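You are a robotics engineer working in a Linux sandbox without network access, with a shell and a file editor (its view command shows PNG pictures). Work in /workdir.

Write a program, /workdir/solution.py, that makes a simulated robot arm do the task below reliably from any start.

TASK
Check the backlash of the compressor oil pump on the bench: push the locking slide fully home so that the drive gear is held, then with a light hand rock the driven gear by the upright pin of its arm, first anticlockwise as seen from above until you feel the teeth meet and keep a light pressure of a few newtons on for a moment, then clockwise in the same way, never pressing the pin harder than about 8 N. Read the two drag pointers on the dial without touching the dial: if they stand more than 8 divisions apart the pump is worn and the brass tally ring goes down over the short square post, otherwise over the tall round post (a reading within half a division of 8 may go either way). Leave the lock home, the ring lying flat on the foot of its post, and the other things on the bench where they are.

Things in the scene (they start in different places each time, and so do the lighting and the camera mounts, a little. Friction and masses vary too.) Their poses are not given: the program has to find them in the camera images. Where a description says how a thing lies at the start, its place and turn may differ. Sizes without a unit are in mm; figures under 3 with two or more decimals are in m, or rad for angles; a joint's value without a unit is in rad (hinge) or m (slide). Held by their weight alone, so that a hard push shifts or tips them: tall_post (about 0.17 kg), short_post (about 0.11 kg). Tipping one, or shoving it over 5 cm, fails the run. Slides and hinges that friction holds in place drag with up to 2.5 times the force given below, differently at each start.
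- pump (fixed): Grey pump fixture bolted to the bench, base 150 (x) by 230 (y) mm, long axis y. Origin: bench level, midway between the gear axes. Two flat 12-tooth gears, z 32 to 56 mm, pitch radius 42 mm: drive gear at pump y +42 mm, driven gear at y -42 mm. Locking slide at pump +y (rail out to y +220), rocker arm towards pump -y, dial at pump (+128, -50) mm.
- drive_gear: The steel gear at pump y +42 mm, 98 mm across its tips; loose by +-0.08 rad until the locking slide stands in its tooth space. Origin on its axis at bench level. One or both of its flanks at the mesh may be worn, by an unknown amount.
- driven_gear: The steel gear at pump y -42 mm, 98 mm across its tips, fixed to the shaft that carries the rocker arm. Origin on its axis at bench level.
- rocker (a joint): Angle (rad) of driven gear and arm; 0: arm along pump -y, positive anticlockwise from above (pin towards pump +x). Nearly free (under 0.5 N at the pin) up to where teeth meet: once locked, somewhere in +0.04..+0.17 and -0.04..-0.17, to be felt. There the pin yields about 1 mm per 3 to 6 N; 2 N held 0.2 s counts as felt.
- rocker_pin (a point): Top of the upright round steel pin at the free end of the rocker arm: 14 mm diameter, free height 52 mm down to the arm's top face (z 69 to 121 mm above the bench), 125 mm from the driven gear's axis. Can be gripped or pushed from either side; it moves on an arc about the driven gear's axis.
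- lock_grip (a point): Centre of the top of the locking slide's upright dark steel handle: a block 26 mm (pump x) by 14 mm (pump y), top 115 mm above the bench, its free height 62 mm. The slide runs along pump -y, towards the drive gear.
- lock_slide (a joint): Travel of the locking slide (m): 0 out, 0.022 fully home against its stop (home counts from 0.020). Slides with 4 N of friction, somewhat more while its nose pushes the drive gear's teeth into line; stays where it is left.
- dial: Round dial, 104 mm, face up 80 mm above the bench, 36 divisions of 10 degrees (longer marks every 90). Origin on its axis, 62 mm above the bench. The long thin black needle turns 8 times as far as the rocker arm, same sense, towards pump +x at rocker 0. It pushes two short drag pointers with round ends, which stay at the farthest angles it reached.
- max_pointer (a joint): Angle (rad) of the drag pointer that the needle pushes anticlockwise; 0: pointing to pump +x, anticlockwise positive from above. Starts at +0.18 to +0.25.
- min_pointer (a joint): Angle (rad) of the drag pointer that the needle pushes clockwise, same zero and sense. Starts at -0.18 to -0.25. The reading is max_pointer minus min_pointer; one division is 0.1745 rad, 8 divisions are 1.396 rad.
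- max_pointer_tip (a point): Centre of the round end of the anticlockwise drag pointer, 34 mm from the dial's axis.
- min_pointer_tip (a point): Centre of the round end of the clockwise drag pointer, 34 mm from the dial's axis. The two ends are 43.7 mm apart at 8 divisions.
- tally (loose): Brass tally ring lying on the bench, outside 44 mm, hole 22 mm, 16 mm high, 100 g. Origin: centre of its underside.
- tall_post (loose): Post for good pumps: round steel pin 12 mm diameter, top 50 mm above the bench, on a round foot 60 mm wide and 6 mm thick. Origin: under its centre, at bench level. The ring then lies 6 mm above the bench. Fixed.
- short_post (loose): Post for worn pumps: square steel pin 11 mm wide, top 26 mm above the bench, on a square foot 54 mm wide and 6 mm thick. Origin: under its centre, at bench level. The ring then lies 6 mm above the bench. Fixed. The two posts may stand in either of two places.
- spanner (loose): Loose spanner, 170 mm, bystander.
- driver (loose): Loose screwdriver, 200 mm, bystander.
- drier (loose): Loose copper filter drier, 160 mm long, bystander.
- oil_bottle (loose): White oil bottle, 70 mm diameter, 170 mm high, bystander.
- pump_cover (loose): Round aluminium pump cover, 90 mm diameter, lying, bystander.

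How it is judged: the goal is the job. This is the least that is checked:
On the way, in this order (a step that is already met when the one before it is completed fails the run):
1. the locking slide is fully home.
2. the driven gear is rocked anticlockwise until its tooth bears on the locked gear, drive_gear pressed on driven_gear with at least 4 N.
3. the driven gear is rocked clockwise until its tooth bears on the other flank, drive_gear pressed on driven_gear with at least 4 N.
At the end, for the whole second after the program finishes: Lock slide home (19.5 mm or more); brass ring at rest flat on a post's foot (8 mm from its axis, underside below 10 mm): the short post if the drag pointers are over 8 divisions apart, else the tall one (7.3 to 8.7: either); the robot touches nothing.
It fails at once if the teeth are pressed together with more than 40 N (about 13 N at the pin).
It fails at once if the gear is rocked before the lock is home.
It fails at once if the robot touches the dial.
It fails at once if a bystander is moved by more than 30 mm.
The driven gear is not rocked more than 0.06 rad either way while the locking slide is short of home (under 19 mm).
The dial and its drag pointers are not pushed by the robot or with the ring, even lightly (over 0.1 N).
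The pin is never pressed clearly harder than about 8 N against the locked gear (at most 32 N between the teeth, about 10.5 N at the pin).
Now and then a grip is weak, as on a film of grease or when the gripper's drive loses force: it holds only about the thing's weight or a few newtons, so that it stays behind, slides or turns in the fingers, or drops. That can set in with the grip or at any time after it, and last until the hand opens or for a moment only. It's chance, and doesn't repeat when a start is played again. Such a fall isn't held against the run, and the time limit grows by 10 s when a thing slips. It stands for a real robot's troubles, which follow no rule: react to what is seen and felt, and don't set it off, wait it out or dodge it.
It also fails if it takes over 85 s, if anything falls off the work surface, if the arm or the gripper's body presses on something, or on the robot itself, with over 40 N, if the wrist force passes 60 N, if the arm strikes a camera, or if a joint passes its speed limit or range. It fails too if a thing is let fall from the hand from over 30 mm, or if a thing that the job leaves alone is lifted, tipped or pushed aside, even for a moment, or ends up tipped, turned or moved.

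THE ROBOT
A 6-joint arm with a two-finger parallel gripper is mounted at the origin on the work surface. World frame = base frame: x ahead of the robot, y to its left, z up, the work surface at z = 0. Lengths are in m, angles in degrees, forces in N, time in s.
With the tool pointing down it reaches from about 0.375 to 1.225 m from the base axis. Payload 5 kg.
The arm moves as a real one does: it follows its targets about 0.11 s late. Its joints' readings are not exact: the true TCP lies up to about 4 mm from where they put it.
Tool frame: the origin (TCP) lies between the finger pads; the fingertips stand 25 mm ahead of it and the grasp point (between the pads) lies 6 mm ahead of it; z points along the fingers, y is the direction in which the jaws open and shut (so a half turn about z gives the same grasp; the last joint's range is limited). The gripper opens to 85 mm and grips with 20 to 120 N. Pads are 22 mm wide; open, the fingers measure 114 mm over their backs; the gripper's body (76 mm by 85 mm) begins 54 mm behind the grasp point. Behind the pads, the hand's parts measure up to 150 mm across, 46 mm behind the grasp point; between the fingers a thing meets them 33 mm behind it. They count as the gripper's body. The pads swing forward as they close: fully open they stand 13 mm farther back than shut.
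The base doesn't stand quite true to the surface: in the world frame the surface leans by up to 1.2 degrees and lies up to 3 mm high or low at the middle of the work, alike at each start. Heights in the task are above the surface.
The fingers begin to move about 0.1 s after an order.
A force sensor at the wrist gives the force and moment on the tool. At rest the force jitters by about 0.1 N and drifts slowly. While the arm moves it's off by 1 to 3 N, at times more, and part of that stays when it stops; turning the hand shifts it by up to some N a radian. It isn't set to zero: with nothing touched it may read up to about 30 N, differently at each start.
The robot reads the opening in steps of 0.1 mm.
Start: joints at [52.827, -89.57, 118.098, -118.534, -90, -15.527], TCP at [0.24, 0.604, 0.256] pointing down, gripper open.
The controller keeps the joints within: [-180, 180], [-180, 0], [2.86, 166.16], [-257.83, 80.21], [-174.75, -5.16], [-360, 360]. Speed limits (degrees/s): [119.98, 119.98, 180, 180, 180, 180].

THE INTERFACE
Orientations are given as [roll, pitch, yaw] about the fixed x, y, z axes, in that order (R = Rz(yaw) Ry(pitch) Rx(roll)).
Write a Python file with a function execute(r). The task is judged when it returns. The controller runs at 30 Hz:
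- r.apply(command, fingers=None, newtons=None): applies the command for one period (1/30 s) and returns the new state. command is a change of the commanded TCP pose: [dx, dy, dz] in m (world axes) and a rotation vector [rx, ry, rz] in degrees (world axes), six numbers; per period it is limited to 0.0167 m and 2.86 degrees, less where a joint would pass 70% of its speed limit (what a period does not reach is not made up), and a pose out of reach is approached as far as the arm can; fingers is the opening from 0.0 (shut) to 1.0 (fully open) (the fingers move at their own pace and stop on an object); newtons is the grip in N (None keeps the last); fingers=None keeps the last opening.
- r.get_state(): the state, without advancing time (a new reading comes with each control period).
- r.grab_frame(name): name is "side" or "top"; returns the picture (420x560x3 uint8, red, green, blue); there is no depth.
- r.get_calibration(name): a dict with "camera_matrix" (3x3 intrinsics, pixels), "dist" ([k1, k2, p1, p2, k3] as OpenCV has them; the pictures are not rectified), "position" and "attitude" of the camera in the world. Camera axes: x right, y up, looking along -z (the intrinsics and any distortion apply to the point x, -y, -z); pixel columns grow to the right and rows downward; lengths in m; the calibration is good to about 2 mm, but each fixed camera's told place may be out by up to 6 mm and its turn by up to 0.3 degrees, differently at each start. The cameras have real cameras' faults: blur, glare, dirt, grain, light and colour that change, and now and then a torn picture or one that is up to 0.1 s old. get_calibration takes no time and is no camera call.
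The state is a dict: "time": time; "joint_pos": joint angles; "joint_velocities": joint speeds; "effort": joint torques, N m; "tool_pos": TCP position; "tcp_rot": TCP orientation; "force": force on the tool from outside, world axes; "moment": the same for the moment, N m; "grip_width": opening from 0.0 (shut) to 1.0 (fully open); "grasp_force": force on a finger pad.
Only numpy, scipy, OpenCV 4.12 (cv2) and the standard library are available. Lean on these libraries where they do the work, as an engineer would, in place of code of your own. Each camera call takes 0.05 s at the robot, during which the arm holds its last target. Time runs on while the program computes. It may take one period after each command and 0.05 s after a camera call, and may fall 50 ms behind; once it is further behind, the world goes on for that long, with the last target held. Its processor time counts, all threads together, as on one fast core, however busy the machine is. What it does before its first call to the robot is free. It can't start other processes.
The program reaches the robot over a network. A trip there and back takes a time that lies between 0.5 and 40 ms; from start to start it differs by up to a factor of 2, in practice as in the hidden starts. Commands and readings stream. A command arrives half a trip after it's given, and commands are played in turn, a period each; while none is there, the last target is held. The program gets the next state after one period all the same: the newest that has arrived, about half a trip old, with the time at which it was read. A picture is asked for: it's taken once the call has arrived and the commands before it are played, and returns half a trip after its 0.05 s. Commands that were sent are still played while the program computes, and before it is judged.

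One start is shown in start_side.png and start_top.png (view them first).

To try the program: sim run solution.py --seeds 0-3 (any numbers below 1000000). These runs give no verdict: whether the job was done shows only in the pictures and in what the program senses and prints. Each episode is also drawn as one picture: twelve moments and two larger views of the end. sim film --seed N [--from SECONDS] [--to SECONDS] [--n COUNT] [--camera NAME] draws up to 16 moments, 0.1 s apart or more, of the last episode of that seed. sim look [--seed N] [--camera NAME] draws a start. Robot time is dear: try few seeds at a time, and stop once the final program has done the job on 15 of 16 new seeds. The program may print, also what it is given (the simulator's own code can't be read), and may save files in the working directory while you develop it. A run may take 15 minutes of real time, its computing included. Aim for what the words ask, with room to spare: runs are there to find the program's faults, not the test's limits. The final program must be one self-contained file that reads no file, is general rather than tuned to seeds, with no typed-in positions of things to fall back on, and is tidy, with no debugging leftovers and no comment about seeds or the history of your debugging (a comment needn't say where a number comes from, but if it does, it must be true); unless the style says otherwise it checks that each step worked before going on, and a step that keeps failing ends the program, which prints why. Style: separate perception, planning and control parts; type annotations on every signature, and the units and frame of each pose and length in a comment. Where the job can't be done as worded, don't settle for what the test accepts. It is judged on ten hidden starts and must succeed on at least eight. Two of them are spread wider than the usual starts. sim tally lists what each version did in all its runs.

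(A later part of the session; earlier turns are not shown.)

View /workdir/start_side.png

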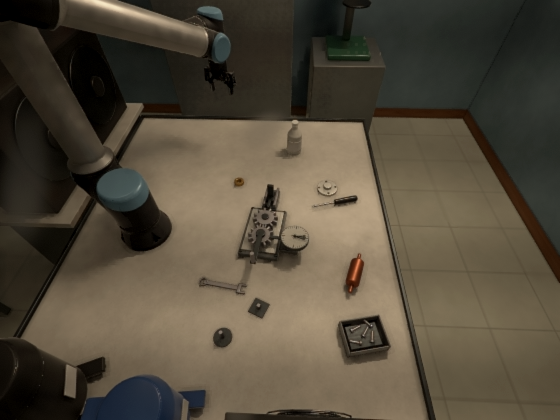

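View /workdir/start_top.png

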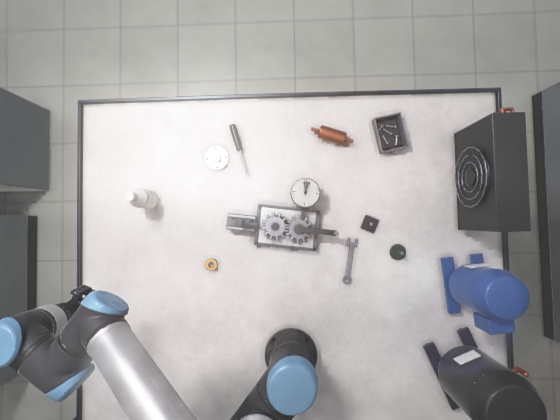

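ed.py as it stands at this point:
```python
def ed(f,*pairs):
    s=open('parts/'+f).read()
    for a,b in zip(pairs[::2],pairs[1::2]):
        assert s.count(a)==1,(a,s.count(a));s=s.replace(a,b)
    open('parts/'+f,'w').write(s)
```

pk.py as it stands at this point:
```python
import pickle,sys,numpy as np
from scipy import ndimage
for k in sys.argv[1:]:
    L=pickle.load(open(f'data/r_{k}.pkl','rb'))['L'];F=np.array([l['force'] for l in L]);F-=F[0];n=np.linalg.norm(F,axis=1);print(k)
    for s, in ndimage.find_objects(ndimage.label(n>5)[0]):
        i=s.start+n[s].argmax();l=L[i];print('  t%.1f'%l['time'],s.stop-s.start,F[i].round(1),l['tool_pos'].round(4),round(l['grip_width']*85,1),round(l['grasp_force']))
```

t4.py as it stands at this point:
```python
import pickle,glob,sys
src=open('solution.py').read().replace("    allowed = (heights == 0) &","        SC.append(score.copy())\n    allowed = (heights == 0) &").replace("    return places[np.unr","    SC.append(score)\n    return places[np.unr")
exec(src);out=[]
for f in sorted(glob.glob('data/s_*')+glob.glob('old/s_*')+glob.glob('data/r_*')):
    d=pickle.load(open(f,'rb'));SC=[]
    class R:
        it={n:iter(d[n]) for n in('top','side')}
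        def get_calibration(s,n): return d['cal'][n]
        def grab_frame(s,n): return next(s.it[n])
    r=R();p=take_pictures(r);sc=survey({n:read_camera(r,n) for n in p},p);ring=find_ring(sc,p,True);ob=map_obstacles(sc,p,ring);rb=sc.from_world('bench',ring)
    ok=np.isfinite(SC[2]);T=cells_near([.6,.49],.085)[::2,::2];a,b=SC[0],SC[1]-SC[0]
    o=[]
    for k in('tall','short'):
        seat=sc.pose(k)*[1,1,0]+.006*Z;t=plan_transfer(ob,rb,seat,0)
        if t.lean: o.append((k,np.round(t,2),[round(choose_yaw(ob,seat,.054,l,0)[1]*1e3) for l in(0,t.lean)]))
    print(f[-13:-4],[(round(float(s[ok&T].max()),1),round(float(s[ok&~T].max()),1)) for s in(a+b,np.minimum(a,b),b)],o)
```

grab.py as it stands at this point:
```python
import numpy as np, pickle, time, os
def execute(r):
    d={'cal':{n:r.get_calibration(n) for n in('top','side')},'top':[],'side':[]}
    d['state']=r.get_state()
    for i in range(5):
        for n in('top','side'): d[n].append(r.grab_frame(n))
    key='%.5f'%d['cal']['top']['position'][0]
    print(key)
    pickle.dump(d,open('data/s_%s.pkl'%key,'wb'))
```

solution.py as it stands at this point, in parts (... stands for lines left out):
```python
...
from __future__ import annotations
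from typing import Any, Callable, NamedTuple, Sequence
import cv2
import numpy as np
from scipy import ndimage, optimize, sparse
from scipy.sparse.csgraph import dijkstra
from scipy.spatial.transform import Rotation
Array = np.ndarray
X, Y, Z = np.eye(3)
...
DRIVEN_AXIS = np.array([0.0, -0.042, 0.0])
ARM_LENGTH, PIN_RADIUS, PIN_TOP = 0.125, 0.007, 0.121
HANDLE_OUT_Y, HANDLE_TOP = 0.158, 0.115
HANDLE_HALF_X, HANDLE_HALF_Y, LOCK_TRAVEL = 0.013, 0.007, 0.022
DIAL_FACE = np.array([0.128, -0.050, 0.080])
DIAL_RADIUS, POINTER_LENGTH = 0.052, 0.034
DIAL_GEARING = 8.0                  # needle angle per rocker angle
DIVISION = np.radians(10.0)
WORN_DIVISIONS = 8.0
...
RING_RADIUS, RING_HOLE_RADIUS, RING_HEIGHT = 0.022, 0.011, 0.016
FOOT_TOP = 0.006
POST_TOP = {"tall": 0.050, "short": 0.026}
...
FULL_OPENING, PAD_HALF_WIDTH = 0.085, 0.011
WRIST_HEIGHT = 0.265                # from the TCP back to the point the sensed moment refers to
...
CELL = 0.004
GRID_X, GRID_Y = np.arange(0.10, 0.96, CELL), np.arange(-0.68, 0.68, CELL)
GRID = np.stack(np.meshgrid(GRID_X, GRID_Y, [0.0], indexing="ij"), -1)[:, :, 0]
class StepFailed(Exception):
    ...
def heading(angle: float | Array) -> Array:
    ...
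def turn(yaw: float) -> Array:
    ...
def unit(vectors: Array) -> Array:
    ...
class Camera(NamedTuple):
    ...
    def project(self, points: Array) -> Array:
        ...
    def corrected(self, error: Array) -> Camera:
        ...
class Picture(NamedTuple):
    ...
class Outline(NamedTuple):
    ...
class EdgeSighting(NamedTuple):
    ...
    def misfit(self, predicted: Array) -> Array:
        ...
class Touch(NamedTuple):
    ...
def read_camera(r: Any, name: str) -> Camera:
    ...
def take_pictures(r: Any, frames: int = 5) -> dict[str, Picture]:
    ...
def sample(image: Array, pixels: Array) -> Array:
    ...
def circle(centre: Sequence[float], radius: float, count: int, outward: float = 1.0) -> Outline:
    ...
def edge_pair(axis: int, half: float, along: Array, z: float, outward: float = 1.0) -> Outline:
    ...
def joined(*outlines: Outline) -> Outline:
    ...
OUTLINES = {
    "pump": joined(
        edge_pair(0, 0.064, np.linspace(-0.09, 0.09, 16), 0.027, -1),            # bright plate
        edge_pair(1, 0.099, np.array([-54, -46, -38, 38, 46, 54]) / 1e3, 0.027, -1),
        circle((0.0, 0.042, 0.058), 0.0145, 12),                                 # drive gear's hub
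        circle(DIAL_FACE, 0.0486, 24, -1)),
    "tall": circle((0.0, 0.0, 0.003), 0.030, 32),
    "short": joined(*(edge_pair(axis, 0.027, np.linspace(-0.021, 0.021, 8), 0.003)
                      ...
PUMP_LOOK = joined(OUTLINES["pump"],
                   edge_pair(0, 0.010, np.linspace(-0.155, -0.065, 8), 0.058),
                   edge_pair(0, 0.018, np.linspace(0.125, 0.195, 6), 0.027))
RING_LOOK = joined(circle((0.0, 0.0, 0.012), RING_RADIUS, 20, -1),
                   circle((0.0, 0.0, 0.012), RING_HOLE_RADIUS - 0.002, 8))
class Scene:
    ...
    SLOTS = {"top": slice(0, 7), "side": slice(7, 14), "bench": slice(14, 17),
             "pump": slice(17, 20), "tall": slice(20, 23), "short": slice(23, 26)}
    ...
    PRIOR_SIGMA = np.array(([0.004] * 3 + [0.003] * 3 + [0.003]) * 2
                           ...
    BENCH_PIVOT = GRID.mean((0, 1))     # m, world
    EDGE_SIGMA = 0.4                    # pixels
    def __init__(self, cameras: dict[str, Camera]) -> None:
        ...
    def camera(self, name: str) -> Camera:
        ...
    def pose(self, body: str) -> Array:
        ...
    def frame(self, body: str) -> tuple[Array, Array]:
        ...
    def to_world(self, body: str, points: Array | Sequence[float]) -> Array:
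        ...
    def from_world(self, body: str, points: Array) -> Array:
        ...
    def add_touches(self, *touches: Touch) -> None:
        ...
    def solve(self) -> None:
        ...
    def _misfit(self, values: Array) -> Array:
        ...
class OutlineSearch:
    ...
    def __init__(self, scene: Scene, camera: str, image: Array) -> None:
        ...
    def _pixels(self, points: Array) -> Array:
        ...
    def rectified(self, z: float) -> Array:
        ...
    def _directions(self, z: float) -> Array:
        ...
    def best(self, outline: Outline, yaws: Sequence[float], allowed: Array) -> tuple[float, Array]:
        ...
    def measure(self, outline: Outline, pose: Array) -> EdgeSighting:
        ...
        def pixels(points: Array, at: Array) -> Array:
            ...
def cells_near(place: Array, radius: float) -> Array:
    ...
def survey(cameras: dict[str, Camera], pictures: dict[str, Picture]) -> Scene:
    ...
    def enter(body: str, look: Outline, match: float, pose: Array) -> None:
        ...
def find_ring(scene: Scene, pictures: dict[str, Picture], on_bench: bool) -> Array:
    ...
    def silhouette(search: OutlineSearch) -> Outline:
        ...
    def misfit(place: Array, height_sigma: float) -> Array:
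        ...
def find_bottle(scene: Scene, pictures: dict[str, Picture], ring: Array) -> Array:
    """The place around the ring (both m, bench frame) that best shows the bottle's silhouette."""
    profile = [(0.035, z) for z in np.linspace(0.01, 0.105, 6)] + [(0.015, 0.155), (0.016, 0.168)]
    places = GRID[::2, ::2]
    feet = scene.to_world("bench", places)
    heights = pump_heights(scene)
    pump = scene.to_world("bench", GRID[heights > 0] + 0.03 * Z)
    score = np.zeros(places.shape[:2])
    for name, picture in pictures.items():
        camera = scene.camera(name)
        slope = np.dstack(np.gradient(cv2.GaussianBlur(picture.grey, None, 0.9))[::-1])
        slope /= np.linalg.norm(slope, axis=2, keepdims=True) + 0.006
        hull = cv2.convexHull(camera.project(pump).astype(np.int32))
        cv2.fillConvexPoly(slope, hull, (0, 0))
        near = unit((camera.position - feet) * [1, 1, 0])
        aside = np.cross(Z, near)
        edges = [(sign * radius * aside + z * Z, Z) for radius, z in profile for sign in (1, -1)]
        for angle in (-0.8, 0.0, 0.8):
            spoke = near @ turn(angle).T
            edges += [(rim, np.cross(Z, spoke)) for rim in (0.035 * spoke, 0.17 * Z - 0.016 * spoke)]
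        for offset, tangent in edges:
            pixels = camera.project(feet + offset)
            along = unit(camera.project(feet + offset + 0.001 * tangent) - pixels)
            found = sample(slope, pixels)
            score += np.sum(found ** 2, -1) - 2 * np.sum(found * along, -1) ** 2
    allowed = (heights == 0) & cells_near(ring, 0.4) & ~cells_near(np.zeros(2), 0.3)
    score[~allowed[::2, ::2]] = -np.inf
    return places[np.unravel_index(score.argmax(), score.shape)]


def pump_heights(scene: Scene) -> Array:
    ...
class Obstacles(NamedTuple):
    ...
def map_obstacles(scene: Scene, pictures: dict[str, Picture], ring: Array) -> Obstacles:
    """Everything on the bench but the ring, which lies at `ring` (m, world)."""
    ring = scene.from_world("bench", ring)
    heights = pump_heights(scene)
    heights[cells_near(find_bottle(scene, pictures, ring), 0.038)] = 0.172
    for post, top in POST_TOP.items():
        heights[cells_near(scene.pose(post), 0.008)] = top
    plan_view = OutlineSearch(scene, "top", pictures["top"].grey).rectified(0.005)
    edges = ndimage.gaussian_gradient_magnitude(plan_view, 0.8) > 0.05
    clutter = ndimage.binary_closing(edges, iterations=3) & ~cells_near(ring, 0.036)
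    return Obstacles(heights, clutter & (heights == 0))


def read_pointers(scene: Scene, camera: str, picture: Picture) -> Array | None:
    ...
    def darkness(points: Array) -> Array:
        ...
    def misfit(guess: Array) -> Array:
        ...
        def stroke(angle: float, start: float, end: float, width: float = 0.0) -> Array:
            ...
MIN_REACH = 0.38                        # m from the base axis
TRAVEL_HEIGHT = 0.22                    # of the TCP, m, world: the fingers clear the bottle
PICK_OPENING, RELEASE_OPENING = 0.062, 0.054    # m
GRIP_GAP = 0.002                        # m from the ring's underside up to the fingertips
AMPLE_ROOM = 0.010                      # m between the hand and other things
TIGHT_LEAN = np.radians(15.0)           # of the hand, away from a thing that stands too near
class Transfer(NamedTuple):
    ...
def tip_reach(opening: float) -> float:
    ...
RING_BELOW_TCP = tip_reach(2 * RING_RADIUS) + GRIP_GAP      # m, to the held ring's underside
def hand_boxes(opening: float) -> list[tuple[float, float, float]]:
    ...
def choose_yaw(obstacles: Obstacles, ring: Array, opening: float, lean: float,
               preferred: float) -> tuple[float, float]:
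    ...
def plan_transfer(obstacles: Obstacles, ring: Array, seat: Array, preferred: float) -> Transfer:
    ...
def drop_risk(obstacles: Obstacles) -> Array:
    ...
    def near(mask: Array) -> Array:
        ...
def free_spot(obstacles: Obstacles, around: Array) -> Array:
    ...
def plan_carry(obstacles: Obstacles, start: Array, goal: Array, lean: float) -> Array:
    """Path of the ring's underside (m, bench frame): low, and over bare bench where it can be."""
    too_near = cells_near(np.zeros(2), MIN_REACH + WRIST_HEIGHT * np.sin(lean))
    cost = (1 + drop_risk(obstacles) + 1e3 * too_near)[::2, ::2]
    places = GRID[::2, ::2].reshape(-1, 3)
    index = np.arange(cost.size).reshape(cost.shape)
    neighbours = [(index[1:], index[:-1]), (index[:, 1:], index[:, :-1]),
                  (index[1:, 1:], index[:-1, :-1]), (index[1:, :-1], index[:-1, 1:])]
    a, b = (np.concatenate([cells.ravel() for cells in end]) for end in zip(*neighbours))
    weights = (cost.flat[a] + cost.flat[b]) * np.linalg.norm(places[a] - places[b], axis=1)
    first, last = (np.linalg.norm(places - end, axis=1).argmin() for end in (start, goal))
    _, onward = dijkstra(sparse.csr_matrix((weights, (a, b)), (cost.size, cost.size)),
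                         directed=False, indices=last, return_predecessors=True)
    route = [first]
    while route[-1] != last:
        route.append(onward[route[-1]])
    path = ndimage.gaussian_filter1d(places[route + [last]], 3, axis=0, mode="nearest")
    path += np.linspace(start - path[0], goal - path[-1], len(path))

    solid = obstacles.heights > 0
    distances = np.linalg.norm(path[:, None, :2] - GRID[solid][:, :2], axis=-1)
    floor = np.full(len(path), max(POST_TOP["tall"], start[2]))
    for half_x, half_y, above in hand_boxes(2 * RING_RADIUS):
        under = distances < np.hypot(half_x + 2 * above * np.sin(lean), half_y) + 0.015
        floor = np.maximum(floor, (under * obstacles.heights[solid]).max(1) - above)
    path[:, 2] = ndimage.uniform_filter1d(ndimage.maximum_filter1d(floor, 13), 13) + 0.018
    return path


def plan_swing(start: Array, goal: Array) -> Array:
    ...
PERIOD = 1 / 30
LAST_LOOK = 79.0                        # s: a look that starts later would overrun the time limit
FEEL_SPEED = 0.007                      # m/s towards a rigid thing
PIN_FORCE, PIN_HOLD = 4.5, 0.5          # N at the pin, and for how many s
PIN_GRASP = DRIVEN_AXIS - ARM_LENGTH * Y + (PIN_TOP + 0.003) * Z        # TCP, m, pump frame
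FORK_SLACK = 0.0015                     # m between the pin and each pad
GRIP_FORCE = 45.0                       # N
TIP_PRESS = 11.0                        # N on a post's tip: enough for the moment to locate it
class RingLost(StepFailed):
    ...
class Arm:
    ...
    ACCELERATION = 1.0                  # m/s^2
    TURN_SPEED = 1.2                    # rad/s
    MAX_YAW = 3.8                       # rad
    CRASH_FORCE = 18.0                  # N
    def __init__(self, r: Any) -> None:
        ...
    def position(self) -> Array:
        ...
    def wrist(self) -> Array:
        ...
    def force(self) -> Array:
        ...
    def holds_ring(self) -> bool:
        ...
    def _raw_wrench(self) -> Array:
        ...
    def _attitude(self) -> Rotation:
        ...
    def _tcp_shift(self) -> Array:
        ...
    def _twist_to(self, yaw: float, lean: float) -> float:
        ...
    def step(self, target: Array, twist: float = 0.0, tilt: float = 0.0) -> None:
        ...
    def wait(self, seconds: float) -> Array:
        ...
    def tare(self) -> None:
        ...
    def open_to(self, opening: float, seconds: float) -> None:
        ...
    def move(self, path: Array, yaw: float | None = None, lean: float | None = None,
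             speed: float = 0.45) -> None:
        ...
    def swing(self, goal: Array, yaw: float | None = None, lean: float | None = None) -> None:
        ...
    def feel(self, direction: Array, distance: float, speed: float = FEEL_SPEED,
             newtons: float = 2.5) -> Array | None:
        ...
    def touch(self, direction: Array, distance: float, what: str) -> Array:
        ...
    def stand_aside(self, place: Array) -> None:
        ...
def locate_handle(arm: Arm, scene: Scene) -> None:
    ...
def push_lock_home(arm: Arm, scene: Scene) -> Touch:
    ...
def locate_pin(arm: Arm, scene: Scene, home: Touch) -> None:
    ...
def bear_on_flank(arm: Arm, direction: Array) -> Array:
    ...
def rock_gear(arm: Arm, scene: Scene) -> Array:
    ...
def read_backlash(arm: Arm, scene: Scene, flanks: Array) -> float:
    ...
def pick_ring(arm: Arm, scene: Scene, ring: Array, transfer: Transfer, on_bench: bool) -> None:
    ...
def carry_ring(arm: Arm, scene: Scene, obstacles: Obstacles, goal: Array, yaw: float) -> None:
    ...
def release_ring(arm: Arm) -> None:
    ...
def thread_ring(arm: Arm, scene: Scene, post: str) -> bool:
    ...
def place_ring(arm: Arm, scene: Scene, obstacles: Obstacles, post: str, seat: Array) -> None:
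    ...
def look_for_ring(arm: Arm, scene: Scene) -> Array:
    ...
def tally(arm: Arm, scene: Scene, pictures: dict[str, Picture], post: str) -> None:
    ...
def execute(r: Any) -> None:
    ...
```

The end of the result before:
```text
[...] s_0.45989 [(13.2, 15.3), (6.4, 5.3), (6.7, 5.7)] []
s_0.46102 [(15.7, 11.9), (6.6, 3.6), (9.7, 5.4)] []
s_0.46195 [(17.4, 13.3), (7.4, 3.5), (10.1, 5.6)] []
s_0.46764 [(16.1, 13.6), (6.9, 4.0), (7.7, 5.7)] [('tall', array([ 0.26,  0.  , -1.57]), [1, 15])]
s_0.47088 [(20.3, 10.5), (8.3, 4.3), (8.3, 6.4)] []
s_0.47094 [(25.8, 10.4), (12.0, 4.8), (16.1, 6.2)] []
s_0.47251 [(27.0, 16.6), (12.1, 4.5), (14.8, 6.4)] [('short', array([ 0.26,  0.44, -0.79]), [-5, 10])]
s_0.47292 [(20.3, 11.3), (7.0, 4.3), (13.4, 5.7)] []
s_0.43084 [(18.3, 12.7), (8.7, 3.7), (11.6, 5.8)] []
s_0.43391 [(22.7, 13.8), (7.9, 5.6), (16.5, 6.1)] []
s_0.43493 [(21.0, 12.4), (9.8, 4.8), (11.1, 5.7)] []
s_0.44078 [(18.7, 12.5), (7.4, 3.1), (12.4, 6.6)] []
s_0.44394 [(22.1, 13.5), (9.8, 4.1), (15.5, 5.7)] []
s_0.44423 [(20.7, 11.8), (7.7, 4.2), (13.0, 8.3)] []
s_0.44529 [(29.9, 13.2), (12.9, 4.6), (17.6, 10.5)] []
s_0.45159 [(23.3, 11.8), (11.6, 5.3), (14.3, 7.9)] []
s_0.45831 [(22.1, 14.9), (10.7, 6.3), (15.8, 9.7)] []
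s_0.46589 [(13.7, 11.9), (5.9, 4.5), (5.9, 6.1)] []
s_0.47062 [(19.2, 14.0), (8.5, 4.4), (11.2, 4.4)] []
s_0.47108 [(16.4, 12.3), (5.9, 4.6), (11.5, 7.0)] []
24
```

```bash
cd /workdir; python3 - <<'E'
from ed import ed
ed('b_perc.py',"""    places = GRID[::2, ::2]
    feet = scene.to_world("bench", places)
    heights = pump_heights(scene)
""","""    heights = pump_heights(scene)
    places = GRID[(heights == 0) & cells_near(ring, 0.38) & ~cells_near(ring, 0.06)
                  & ~cells_near(np.zeros(2), 0.3)]
    feet = scene.to_world("bench", places[None])
""","    score = np.zeros(places.shape[:2])\n","    scores = {name: np.zeros(feet.shape[:2]) for name in pictures}\n","            score += np.sum(found","            scores[name] += np.sum(found",
"""    allowed = (heights == 0) & cells_near(ring, 0.4) & ~cells_near(np.zeros(2), 0.3)
    score[~allowed[::2, ::2]] = -np.inf
    return places[np.unravel_index(score.argmax(), score.shape)]
""","""    return places[np.minimum(*scores.values()).argmax()]
""")
s=open('t4.py').read()
s=s[:s.index("src=")]+"src=open('solution.py').read()\n"+s[s.index("exec(src)"):s.index("    ok=")]+"    print((find_bottle(sc,p,rb)[:2]*1e3).round(),end='')\n"
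open('t4.py','w').write(s)
E
cat parts/[abcd]_*.py > solution.py; python3 t4.py; echo
printf 'def execute(r):\n    print("%%.5f"%%r.get_calibration("top")["position"][0])\n' > key.py; sim run key.py --seeds 100-123 | grep -B3 -E "0.47251|0.44127|0.45068|0.45989" | grep -E "^seed|^    0"
```

```text
[564. 488.][568. 528.][588. 464.][548. 500.][580. 512.][608. 484.][596. 500.][608. 488.][564. 532.][600. 484.][620. 488.][608. 448.][636. 504.][596. 516.][644. 520.][584. 452.][592. 472.][568. 484.][596. 476.][608. 508.][576. 516.][628. 472.][600. 488.][624. 500.][640. 464.][580. 464.][652. 476.][572. 504.][636. 516.][560. 496.][644. 512.][616. 496.][564. 508.][588. 492.][608. 508.][620. 508.][604. 448.][580. 492.][616. 500.][584. 512.][572. 488.][640. 500.][584. 496.][584. 548.][564. 488.][568. 528.][604. 532.][548. 500.][576. 480.][608. 484.][608. 488.][620. 488.][648. 484.][584. 452.][596. 476.][608. 508.]
seed 106: ran (1.3 s)
    0.44127
seed 111: ran (1.3 s)
    0.47251
seed 117: ran (1.3 s)
    0.45989
seed 123: ran (1.3 s)
    0.45068
```

```bash
cd /workdir; for a in "tall 106" "short 111" "tall 123"; do set -- $a; (cat solution.py; printf '\n_t=tally\ndef tally(a,s,p,post): _t(a,s,p,"%s")\n' $1; cat parts/log.py) > dev.py; sim run dev.py --seeds $2 | grep -v -e read_poi| sed 's/(forces smoothed.*limit)//'; done; python3 pk.py 0.44127 0.47251 0.45068 | grep -vE "t[12]?[0-9]\."; sim tally | tail -4
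```

```text
seed 106: ran (52.04 s, 0.82 s of it while the program computed)
  peaks : {'wrist_N': 22.68, 'joint_speed': 0.39}
  printed:
    the lock stops after 20.8 mm
    the dial shows 6.98 divisions (the hand felt 7.19)
        plan_transfer [ 0.262  0.012 -2.345]
        thread_ring True
    the ring lies on the tall post, 2.7 mm off its axis
        0.44127 survey 1.1 locate 9.7 push_l 15.2 locate 19.7 [pin 4.5/5.8N] [pin 4.4/5.5N] rock_g 28.8 read_b 31.7 pick_r 38.4 carry_ 41.2 place_ 48.1 bench [ -3.5 -11.1  -3.1] res [0.4, -0.3, 0.1, -0.1, 0.2, -0.8]
seed 106 drawn, picture: /workdir/pics/film_84_106.png
1 run
seed 111: ran (54.49 s, 0.8 s of it while the program computed)
  peaks : {'wrist_N': 23.15, 'joint_speed': 0.4}
  printed:
    the lock stops after 21.1 mm
    the dial shows 11.06 divisions (the hand felt 11.27)
        plan_transfer [ 0.262  0.219 -0.741]
        thread_ring True
    the ring lies on the short post, 1.2 mm off its axis
        0.47251 survey 1.1 locate 10.0 push_l 15.4 locate 19.9 [pin 4.4/5.6N] [pin 4.5/5.2N] rock_g 31.7 read_b 34.7 pick_r 41.1 carry_ 45.3 place_ 50.5 bench [-4.1 -8.4 -7. ] res [0.3, -0.2, -0.0, 0.0, 0.0, -0.7]
seed 111 drawn, picture: /workdir/pics/film_85_111.png
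1 run
seed 123: ran (57.37 s, 0.77 s of it while the program computed)
  peaks : {'wrist_N': 24.59, 'joint_speed': 0.52}
  printed:
    the lock stops after 18.3 mm
    the dial shows 9.97 divisions (the hand felt 10.24)
        plan_transfer [ 0.262  0.156 -1.502]
        thread_ring True
    the ring lies on the tall post, 1.0 mm off its axis
        0.45068 survey 1.1 locate 10.7 push_l 17.6 locate 22.1 [pin 4.5/5.4N] [pin 4.3/5.4N] rock_g 33.2 read_b 36.1 pick_r 42.8 carry_ 47.1 place_ 53.4 bench [ -3.8  -3.9 -10.3] res [0.1, 0.0, -0.1, 0.0, -0.6, -2.9]
seed 123 drawn, picture: /workdir/pics/film_86_123.png
1 run
0.44127
  t37.4 4 [-2.2 -0.7  8.9] [0.5142 0.2858 0.0147] 61.9 4
  t38.1 3 [-0.5 -0.4 12.5] [0.5144 0.2859 0.0205] 41.4 44
  t47.6 3 [-1.6  0.5 10. ] [ 0.5157 -0.2168  0.0312] 41.4 47
  t48.9 2 [-1.5 -2.7  5. ] [ 0.5265 -0.2016  0.2337] 54.0 0
0.47251
  t30.5 1 [ 4.5 -0.1 -2.3] [ 0.4609 -0.2453  0.1205] 17.1 2
  t30.6 1 [ 4.5 -0.1 -2.3] [ 0.4609 -0.2453  0.1205] 17.1 2
  t30.7 3 [ 4.7 -0.2 -2.2] [ 0.4609 -0.2453  0.1205] 17.1 2
  t40.1 4 [-3.1 -0.9  9.3] [0.5682 0.2379 0.0157] 61.9 5
  t40.8 3 [-3.5 -0.5 14.9] [0.5682 0.2379 0.0213] 43.0 25
  t50.0 4 [-1.7  0.6 10.4] [ 0.5136 -0.2824  0.0318] 41.9 47
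  t51.3 1 [-3.7 -4.1  2.9] [ 0.5195 -0.2756  0.2224] 54.0 0
0.45068
  t32.3 15 [ 3.8 -2.5 -3.1] [ 0.4095 -0.3014  0.1204] 17.1 2
  t33.7 1 [-3.8 -3.6  0.6] [ 0.4253 -0.3041  0.2133] 32.0 0
  t41.8 2 [-1.6 -1.4  8.2] [0.3802 0.4362 0.0123] 61.9 4
  t42.5 4 [-1.8 -2.5 14.9] [0.3803 0.4362 0.0179] 42.7 28
  t52.9 2 [-1.   0.4  6.3] [ 0.5886 -0.3617  0.0332] 41.9 46
  t54.1 1 [-0.8 -4.3  2.6] [ 0.5944 -0.3525  0.2246] 54.0 0
version 11, key.py: 24 runs, on seeds 100-123; peak wrist force 0 N, highest fall 0 mm, largest shift of a thing to be left alone 0 mm
version 12, dev.py: 2 runs, on seeds 106,123; peak wrist force 25 N, highest fall 0 mm, largest shift of a thing to be left alone 0 mm
version 13, dev.py: 1 runs, on seeds 111; peak wrist force 23 N, highest fall 0 mm, largest shift of a thing to be left alone 0 mm
The program as it stands hasn't run.
```

```bash
cd /workdir; cat > t5.py <<'E'
import pickle
exec(open('solution.py').read());np.set_printoptions(precision=1,suppress=True,linewidth=200)
d=pickle.load(open('data/r_0.45068.pkl','rb'))
class R:
    it={n:iter(d[n]) for n in('top','side')}
    def get_calibration(s,n): return d['cal'][n]
    def grab_frame(s,n): return next(s.it[n])
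r=R();p=take_pictures(r);sc=survey({n:read_camera(r,n) for n in p},p);T=[Touch(*t) for t in d['touches']]
for t in T+[None,None]:
    sc.add_touches(*([t] if t else []));print(np.array([(sc.from_world('pump',t.felt)-t.model)@t.axis*1e3 for t in T]),(sc.values/sc.PRIOR_SIGMA)[:17],sc.to_world('tall',[0,0,0])*1e3)
for b,s in sc.sightings: print(b,s.camera,len(s.points),s.misfit(sc.camera(s.camera).project(sc.to_world(b,s.points))).std().round(2))
import glob
A=[]
for f in glob.glob('data/r_*'):
    for t in pickle.load(open(f,'rb'))['touches']:
        if t[2][2]==1: A.append([t[0][0]-.53,t[0][1],1,t[1][2]>0,t[0][2]-t[1][2]])
A=np.array(A,float);x=np.linalg.lstsq(A[:,:4],A[:,4])[0];print(x*1e3,(A[:,:4]@x-A[:,4]).std()*1e3)
E
python3 t5.py; sim film --seed 111 --from 45 --to 54 --n 4
```

View /workdir/pics/film_85_111.png

```text
[-2.4 -4.1 -3.  -2.9 -4.1 -6.3] [-0.  -0.5  0.3 -0.1  0.2 -1.  -0.2  0.2  0.8 -0.5  0.2 -0.3  0.9  0.6 -0.2 -0.3 -0.4] [ 592.6 -356.8    0.6]
[-0.1 -0.1 -1.4 -1.3 -0.3 -3.6] [-0.6 -0.5  0.  -0.   0.7 -0.9  0.  -0.4  1.  -0.9 -0.1  0.2  1.   0.9 -0.7 -0.4 -0.5] [ 588.6 -356.4   -1.5]
[-0.3  0.1 -0.8 -0.6 -0.3 -4. ] [-0.6 -0.5 -0.  -0.   0.7 -0.9  0.1 -0.4  1.  -1.  -0.1  0.2  1.1  0.8 -0.7 -0.2 -0.7] [ 588.5 -356.6   -1.8]
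[-0.2 -0.1 -0.1  0.  -0.4 -3.8] [-0.7 -0.6  0.  -0.1  0.8 -0.9  0.  -0.5  0.8 -0.9 -0.2  0.3  1.1  0.8 -0.7 -0.3 -0.5] [ 588.  -357.6   -1.6]
[-0.2 -0.1 -0.1  0.  -0.4 -3.8] [-0.7 -0.6  0.  -0.1  0.8 -0.9  0.  -0.5  0.8 -0.9 -0.2  0.3  1.1  0.8 -0.7 -0.3 -0.5] [ 588.  -357.6   -1.6]
[ 0.   0.1 -0.1  0.  -0.1 -2.9] [-0.7 -0.6  0.  -0.1  0.8 -0.9  0.  -0.5  0.8 -0.9 -0.2  0.3  1.1  0.8 -0.7 -0.4 -0.6] [ 588.  -357.6   -1.4]
[ 0.1  0.2 -0.1  0.  -0.  -2.4] [-0.7 -0.6  0.  -0.1  0.8 -0.9  0.  -0.5  0.8 -0.9 -0.2  0.3  1.1  0.8 -0.8 -0.5 -0.7] [ 588.  -357.6   -1.3]
[ 0.3  0.2 -0.1 -0.   0.1 -1.5] [-0.7 -0.7  0.  -0.1  0.8 -0.9  0.  -0.5  0.8 -0.9 -0.2  0.3  1.1  0.8 -0.8 -0.6 -0.8] [ 588.  -357.7   -1.1]
pump top 79 0.2
pump side 77 0.25
tall top 31 0.28
tall side 32 0.14
short top 32 0.09
short side 32 0.18
[ 9.  -8.  -3.6 -0.4] 0.41520125394271207
picture: /workdir/pics/part_1_111.png
```

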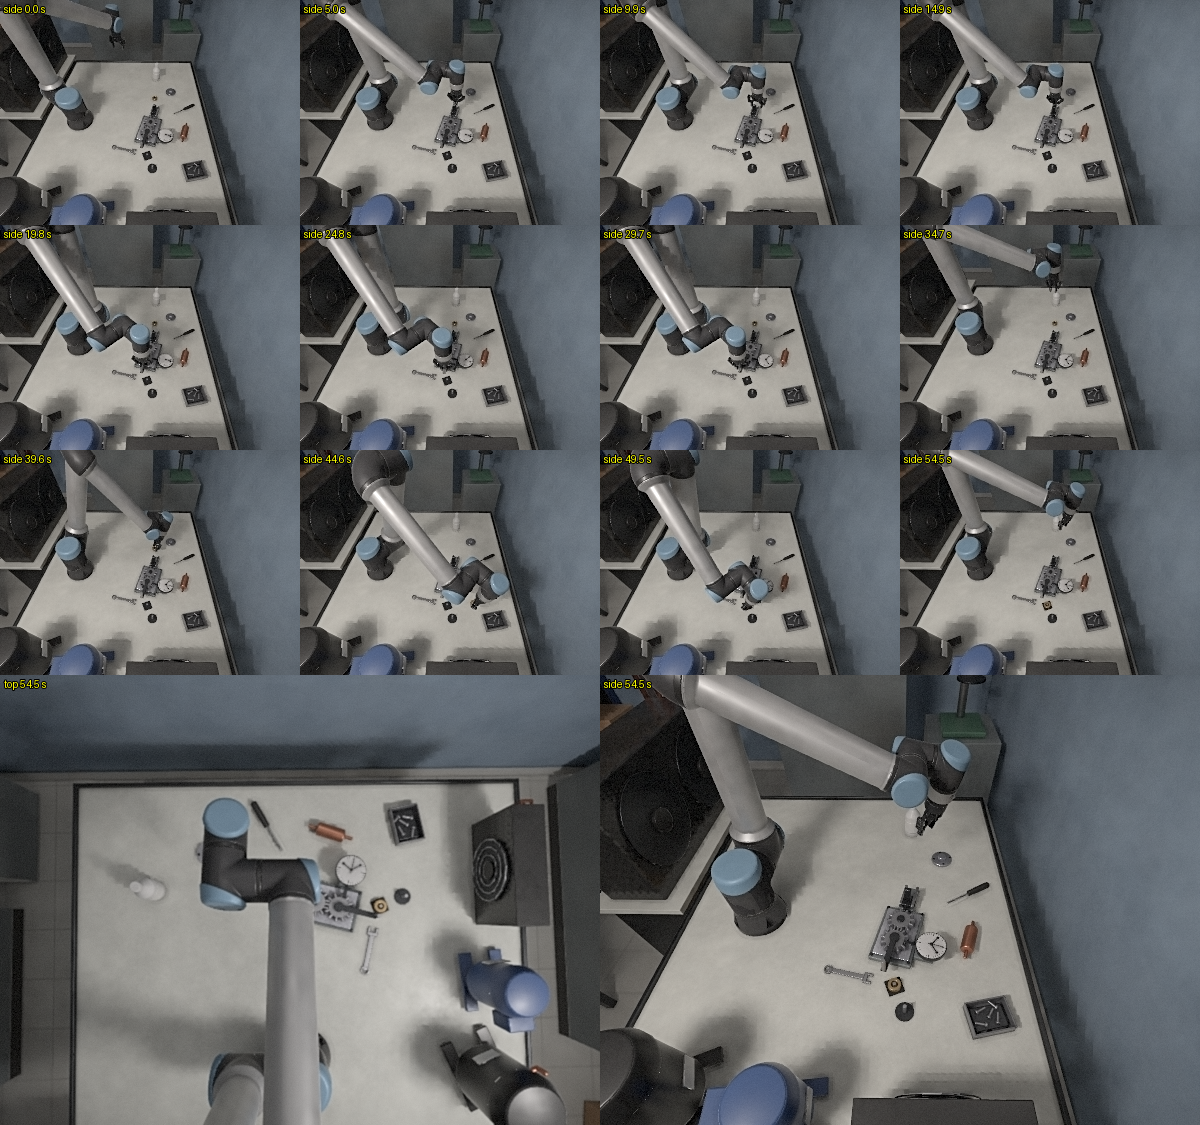

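```bash
cd /workdir; sed -i '/^for t in T+/,$d' t5.py; cat >> t5.py <<'E'
import time
sc.add_touches(*T[:5]);sc.touches=T;x=sc.values.copy()
for kw in(dict(x_scale='jac',ftol=1e-4,max_nfev=12,verbose=2),dict(method='lm',ftol=1e-4),dict(x_scale=.005,ftol=1e-4),dict(x_scale=.005,ftol=1e-4,jac='3-point')):
    t=time.process_time();f=optimize.least_squares(sc._misfit,x.copy(),**kw);print(kw,f.cost,f.nfev,f.x[14:17]*1e3,time.process_time()-t)
E
python3 t5.py
```

```text
   Iteration     Total nfev        Cost      Cost reduction    Step norm     Optimality   
       0              1         4.8548e+01                                    5.82e+03    
       1              5         4.8152e+01      3.96e-01       5.49e-02       5.56e+03    
       2              6         4.7420e+01      7.33e-01       1.70e-02       5.32e+03    
       3              7         4.6177e+01      1.24e+00       2.36e-02       4.80e+03    
       4              8         4.4091e+01      2.09e+00       4.94e-03       3.70e+03    
       5              9         4.1377e+01      2.71e+00       2.61e-02       2.03e+03    
       6             11         4.1217e+01      1.60e-01       8.90e-02       2.07e+03    
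       7             12         4.0825e+01      3.92e-01       2.01e-02       2.06e+03    
The maximum number of function evaluations is exceeded.
Function evaluations 12, initial cost 4.8548e+01, final cost 4.0825e+01, first-order optimality 2.06e+03.
{'x_scale': 'jac', 'ftol': 0.0001, 'max_nfev': 12, 'verbose': 2} 40.825044241469605 12 [-4.  -6.8 -8.8] 0.07993939799999983
{'method': 'lm', 'ftol': 0.0001} 38.40047366081719 31 [-3.9 -9.9 -8.9] 0.2567936620000002
{'x_scale': 0.005, 'ftol': 0.0001} 38.29354889260858 10 [ -3.8 -10.1  -8.9] 0.0608656230000002
{'x_scale': 0.005, 'ftol': 0.0001, 'jac': '3-point'} 38.293549777342896 10 [ -3.8 -10.1  -8.9] 0.11503949200000019
```

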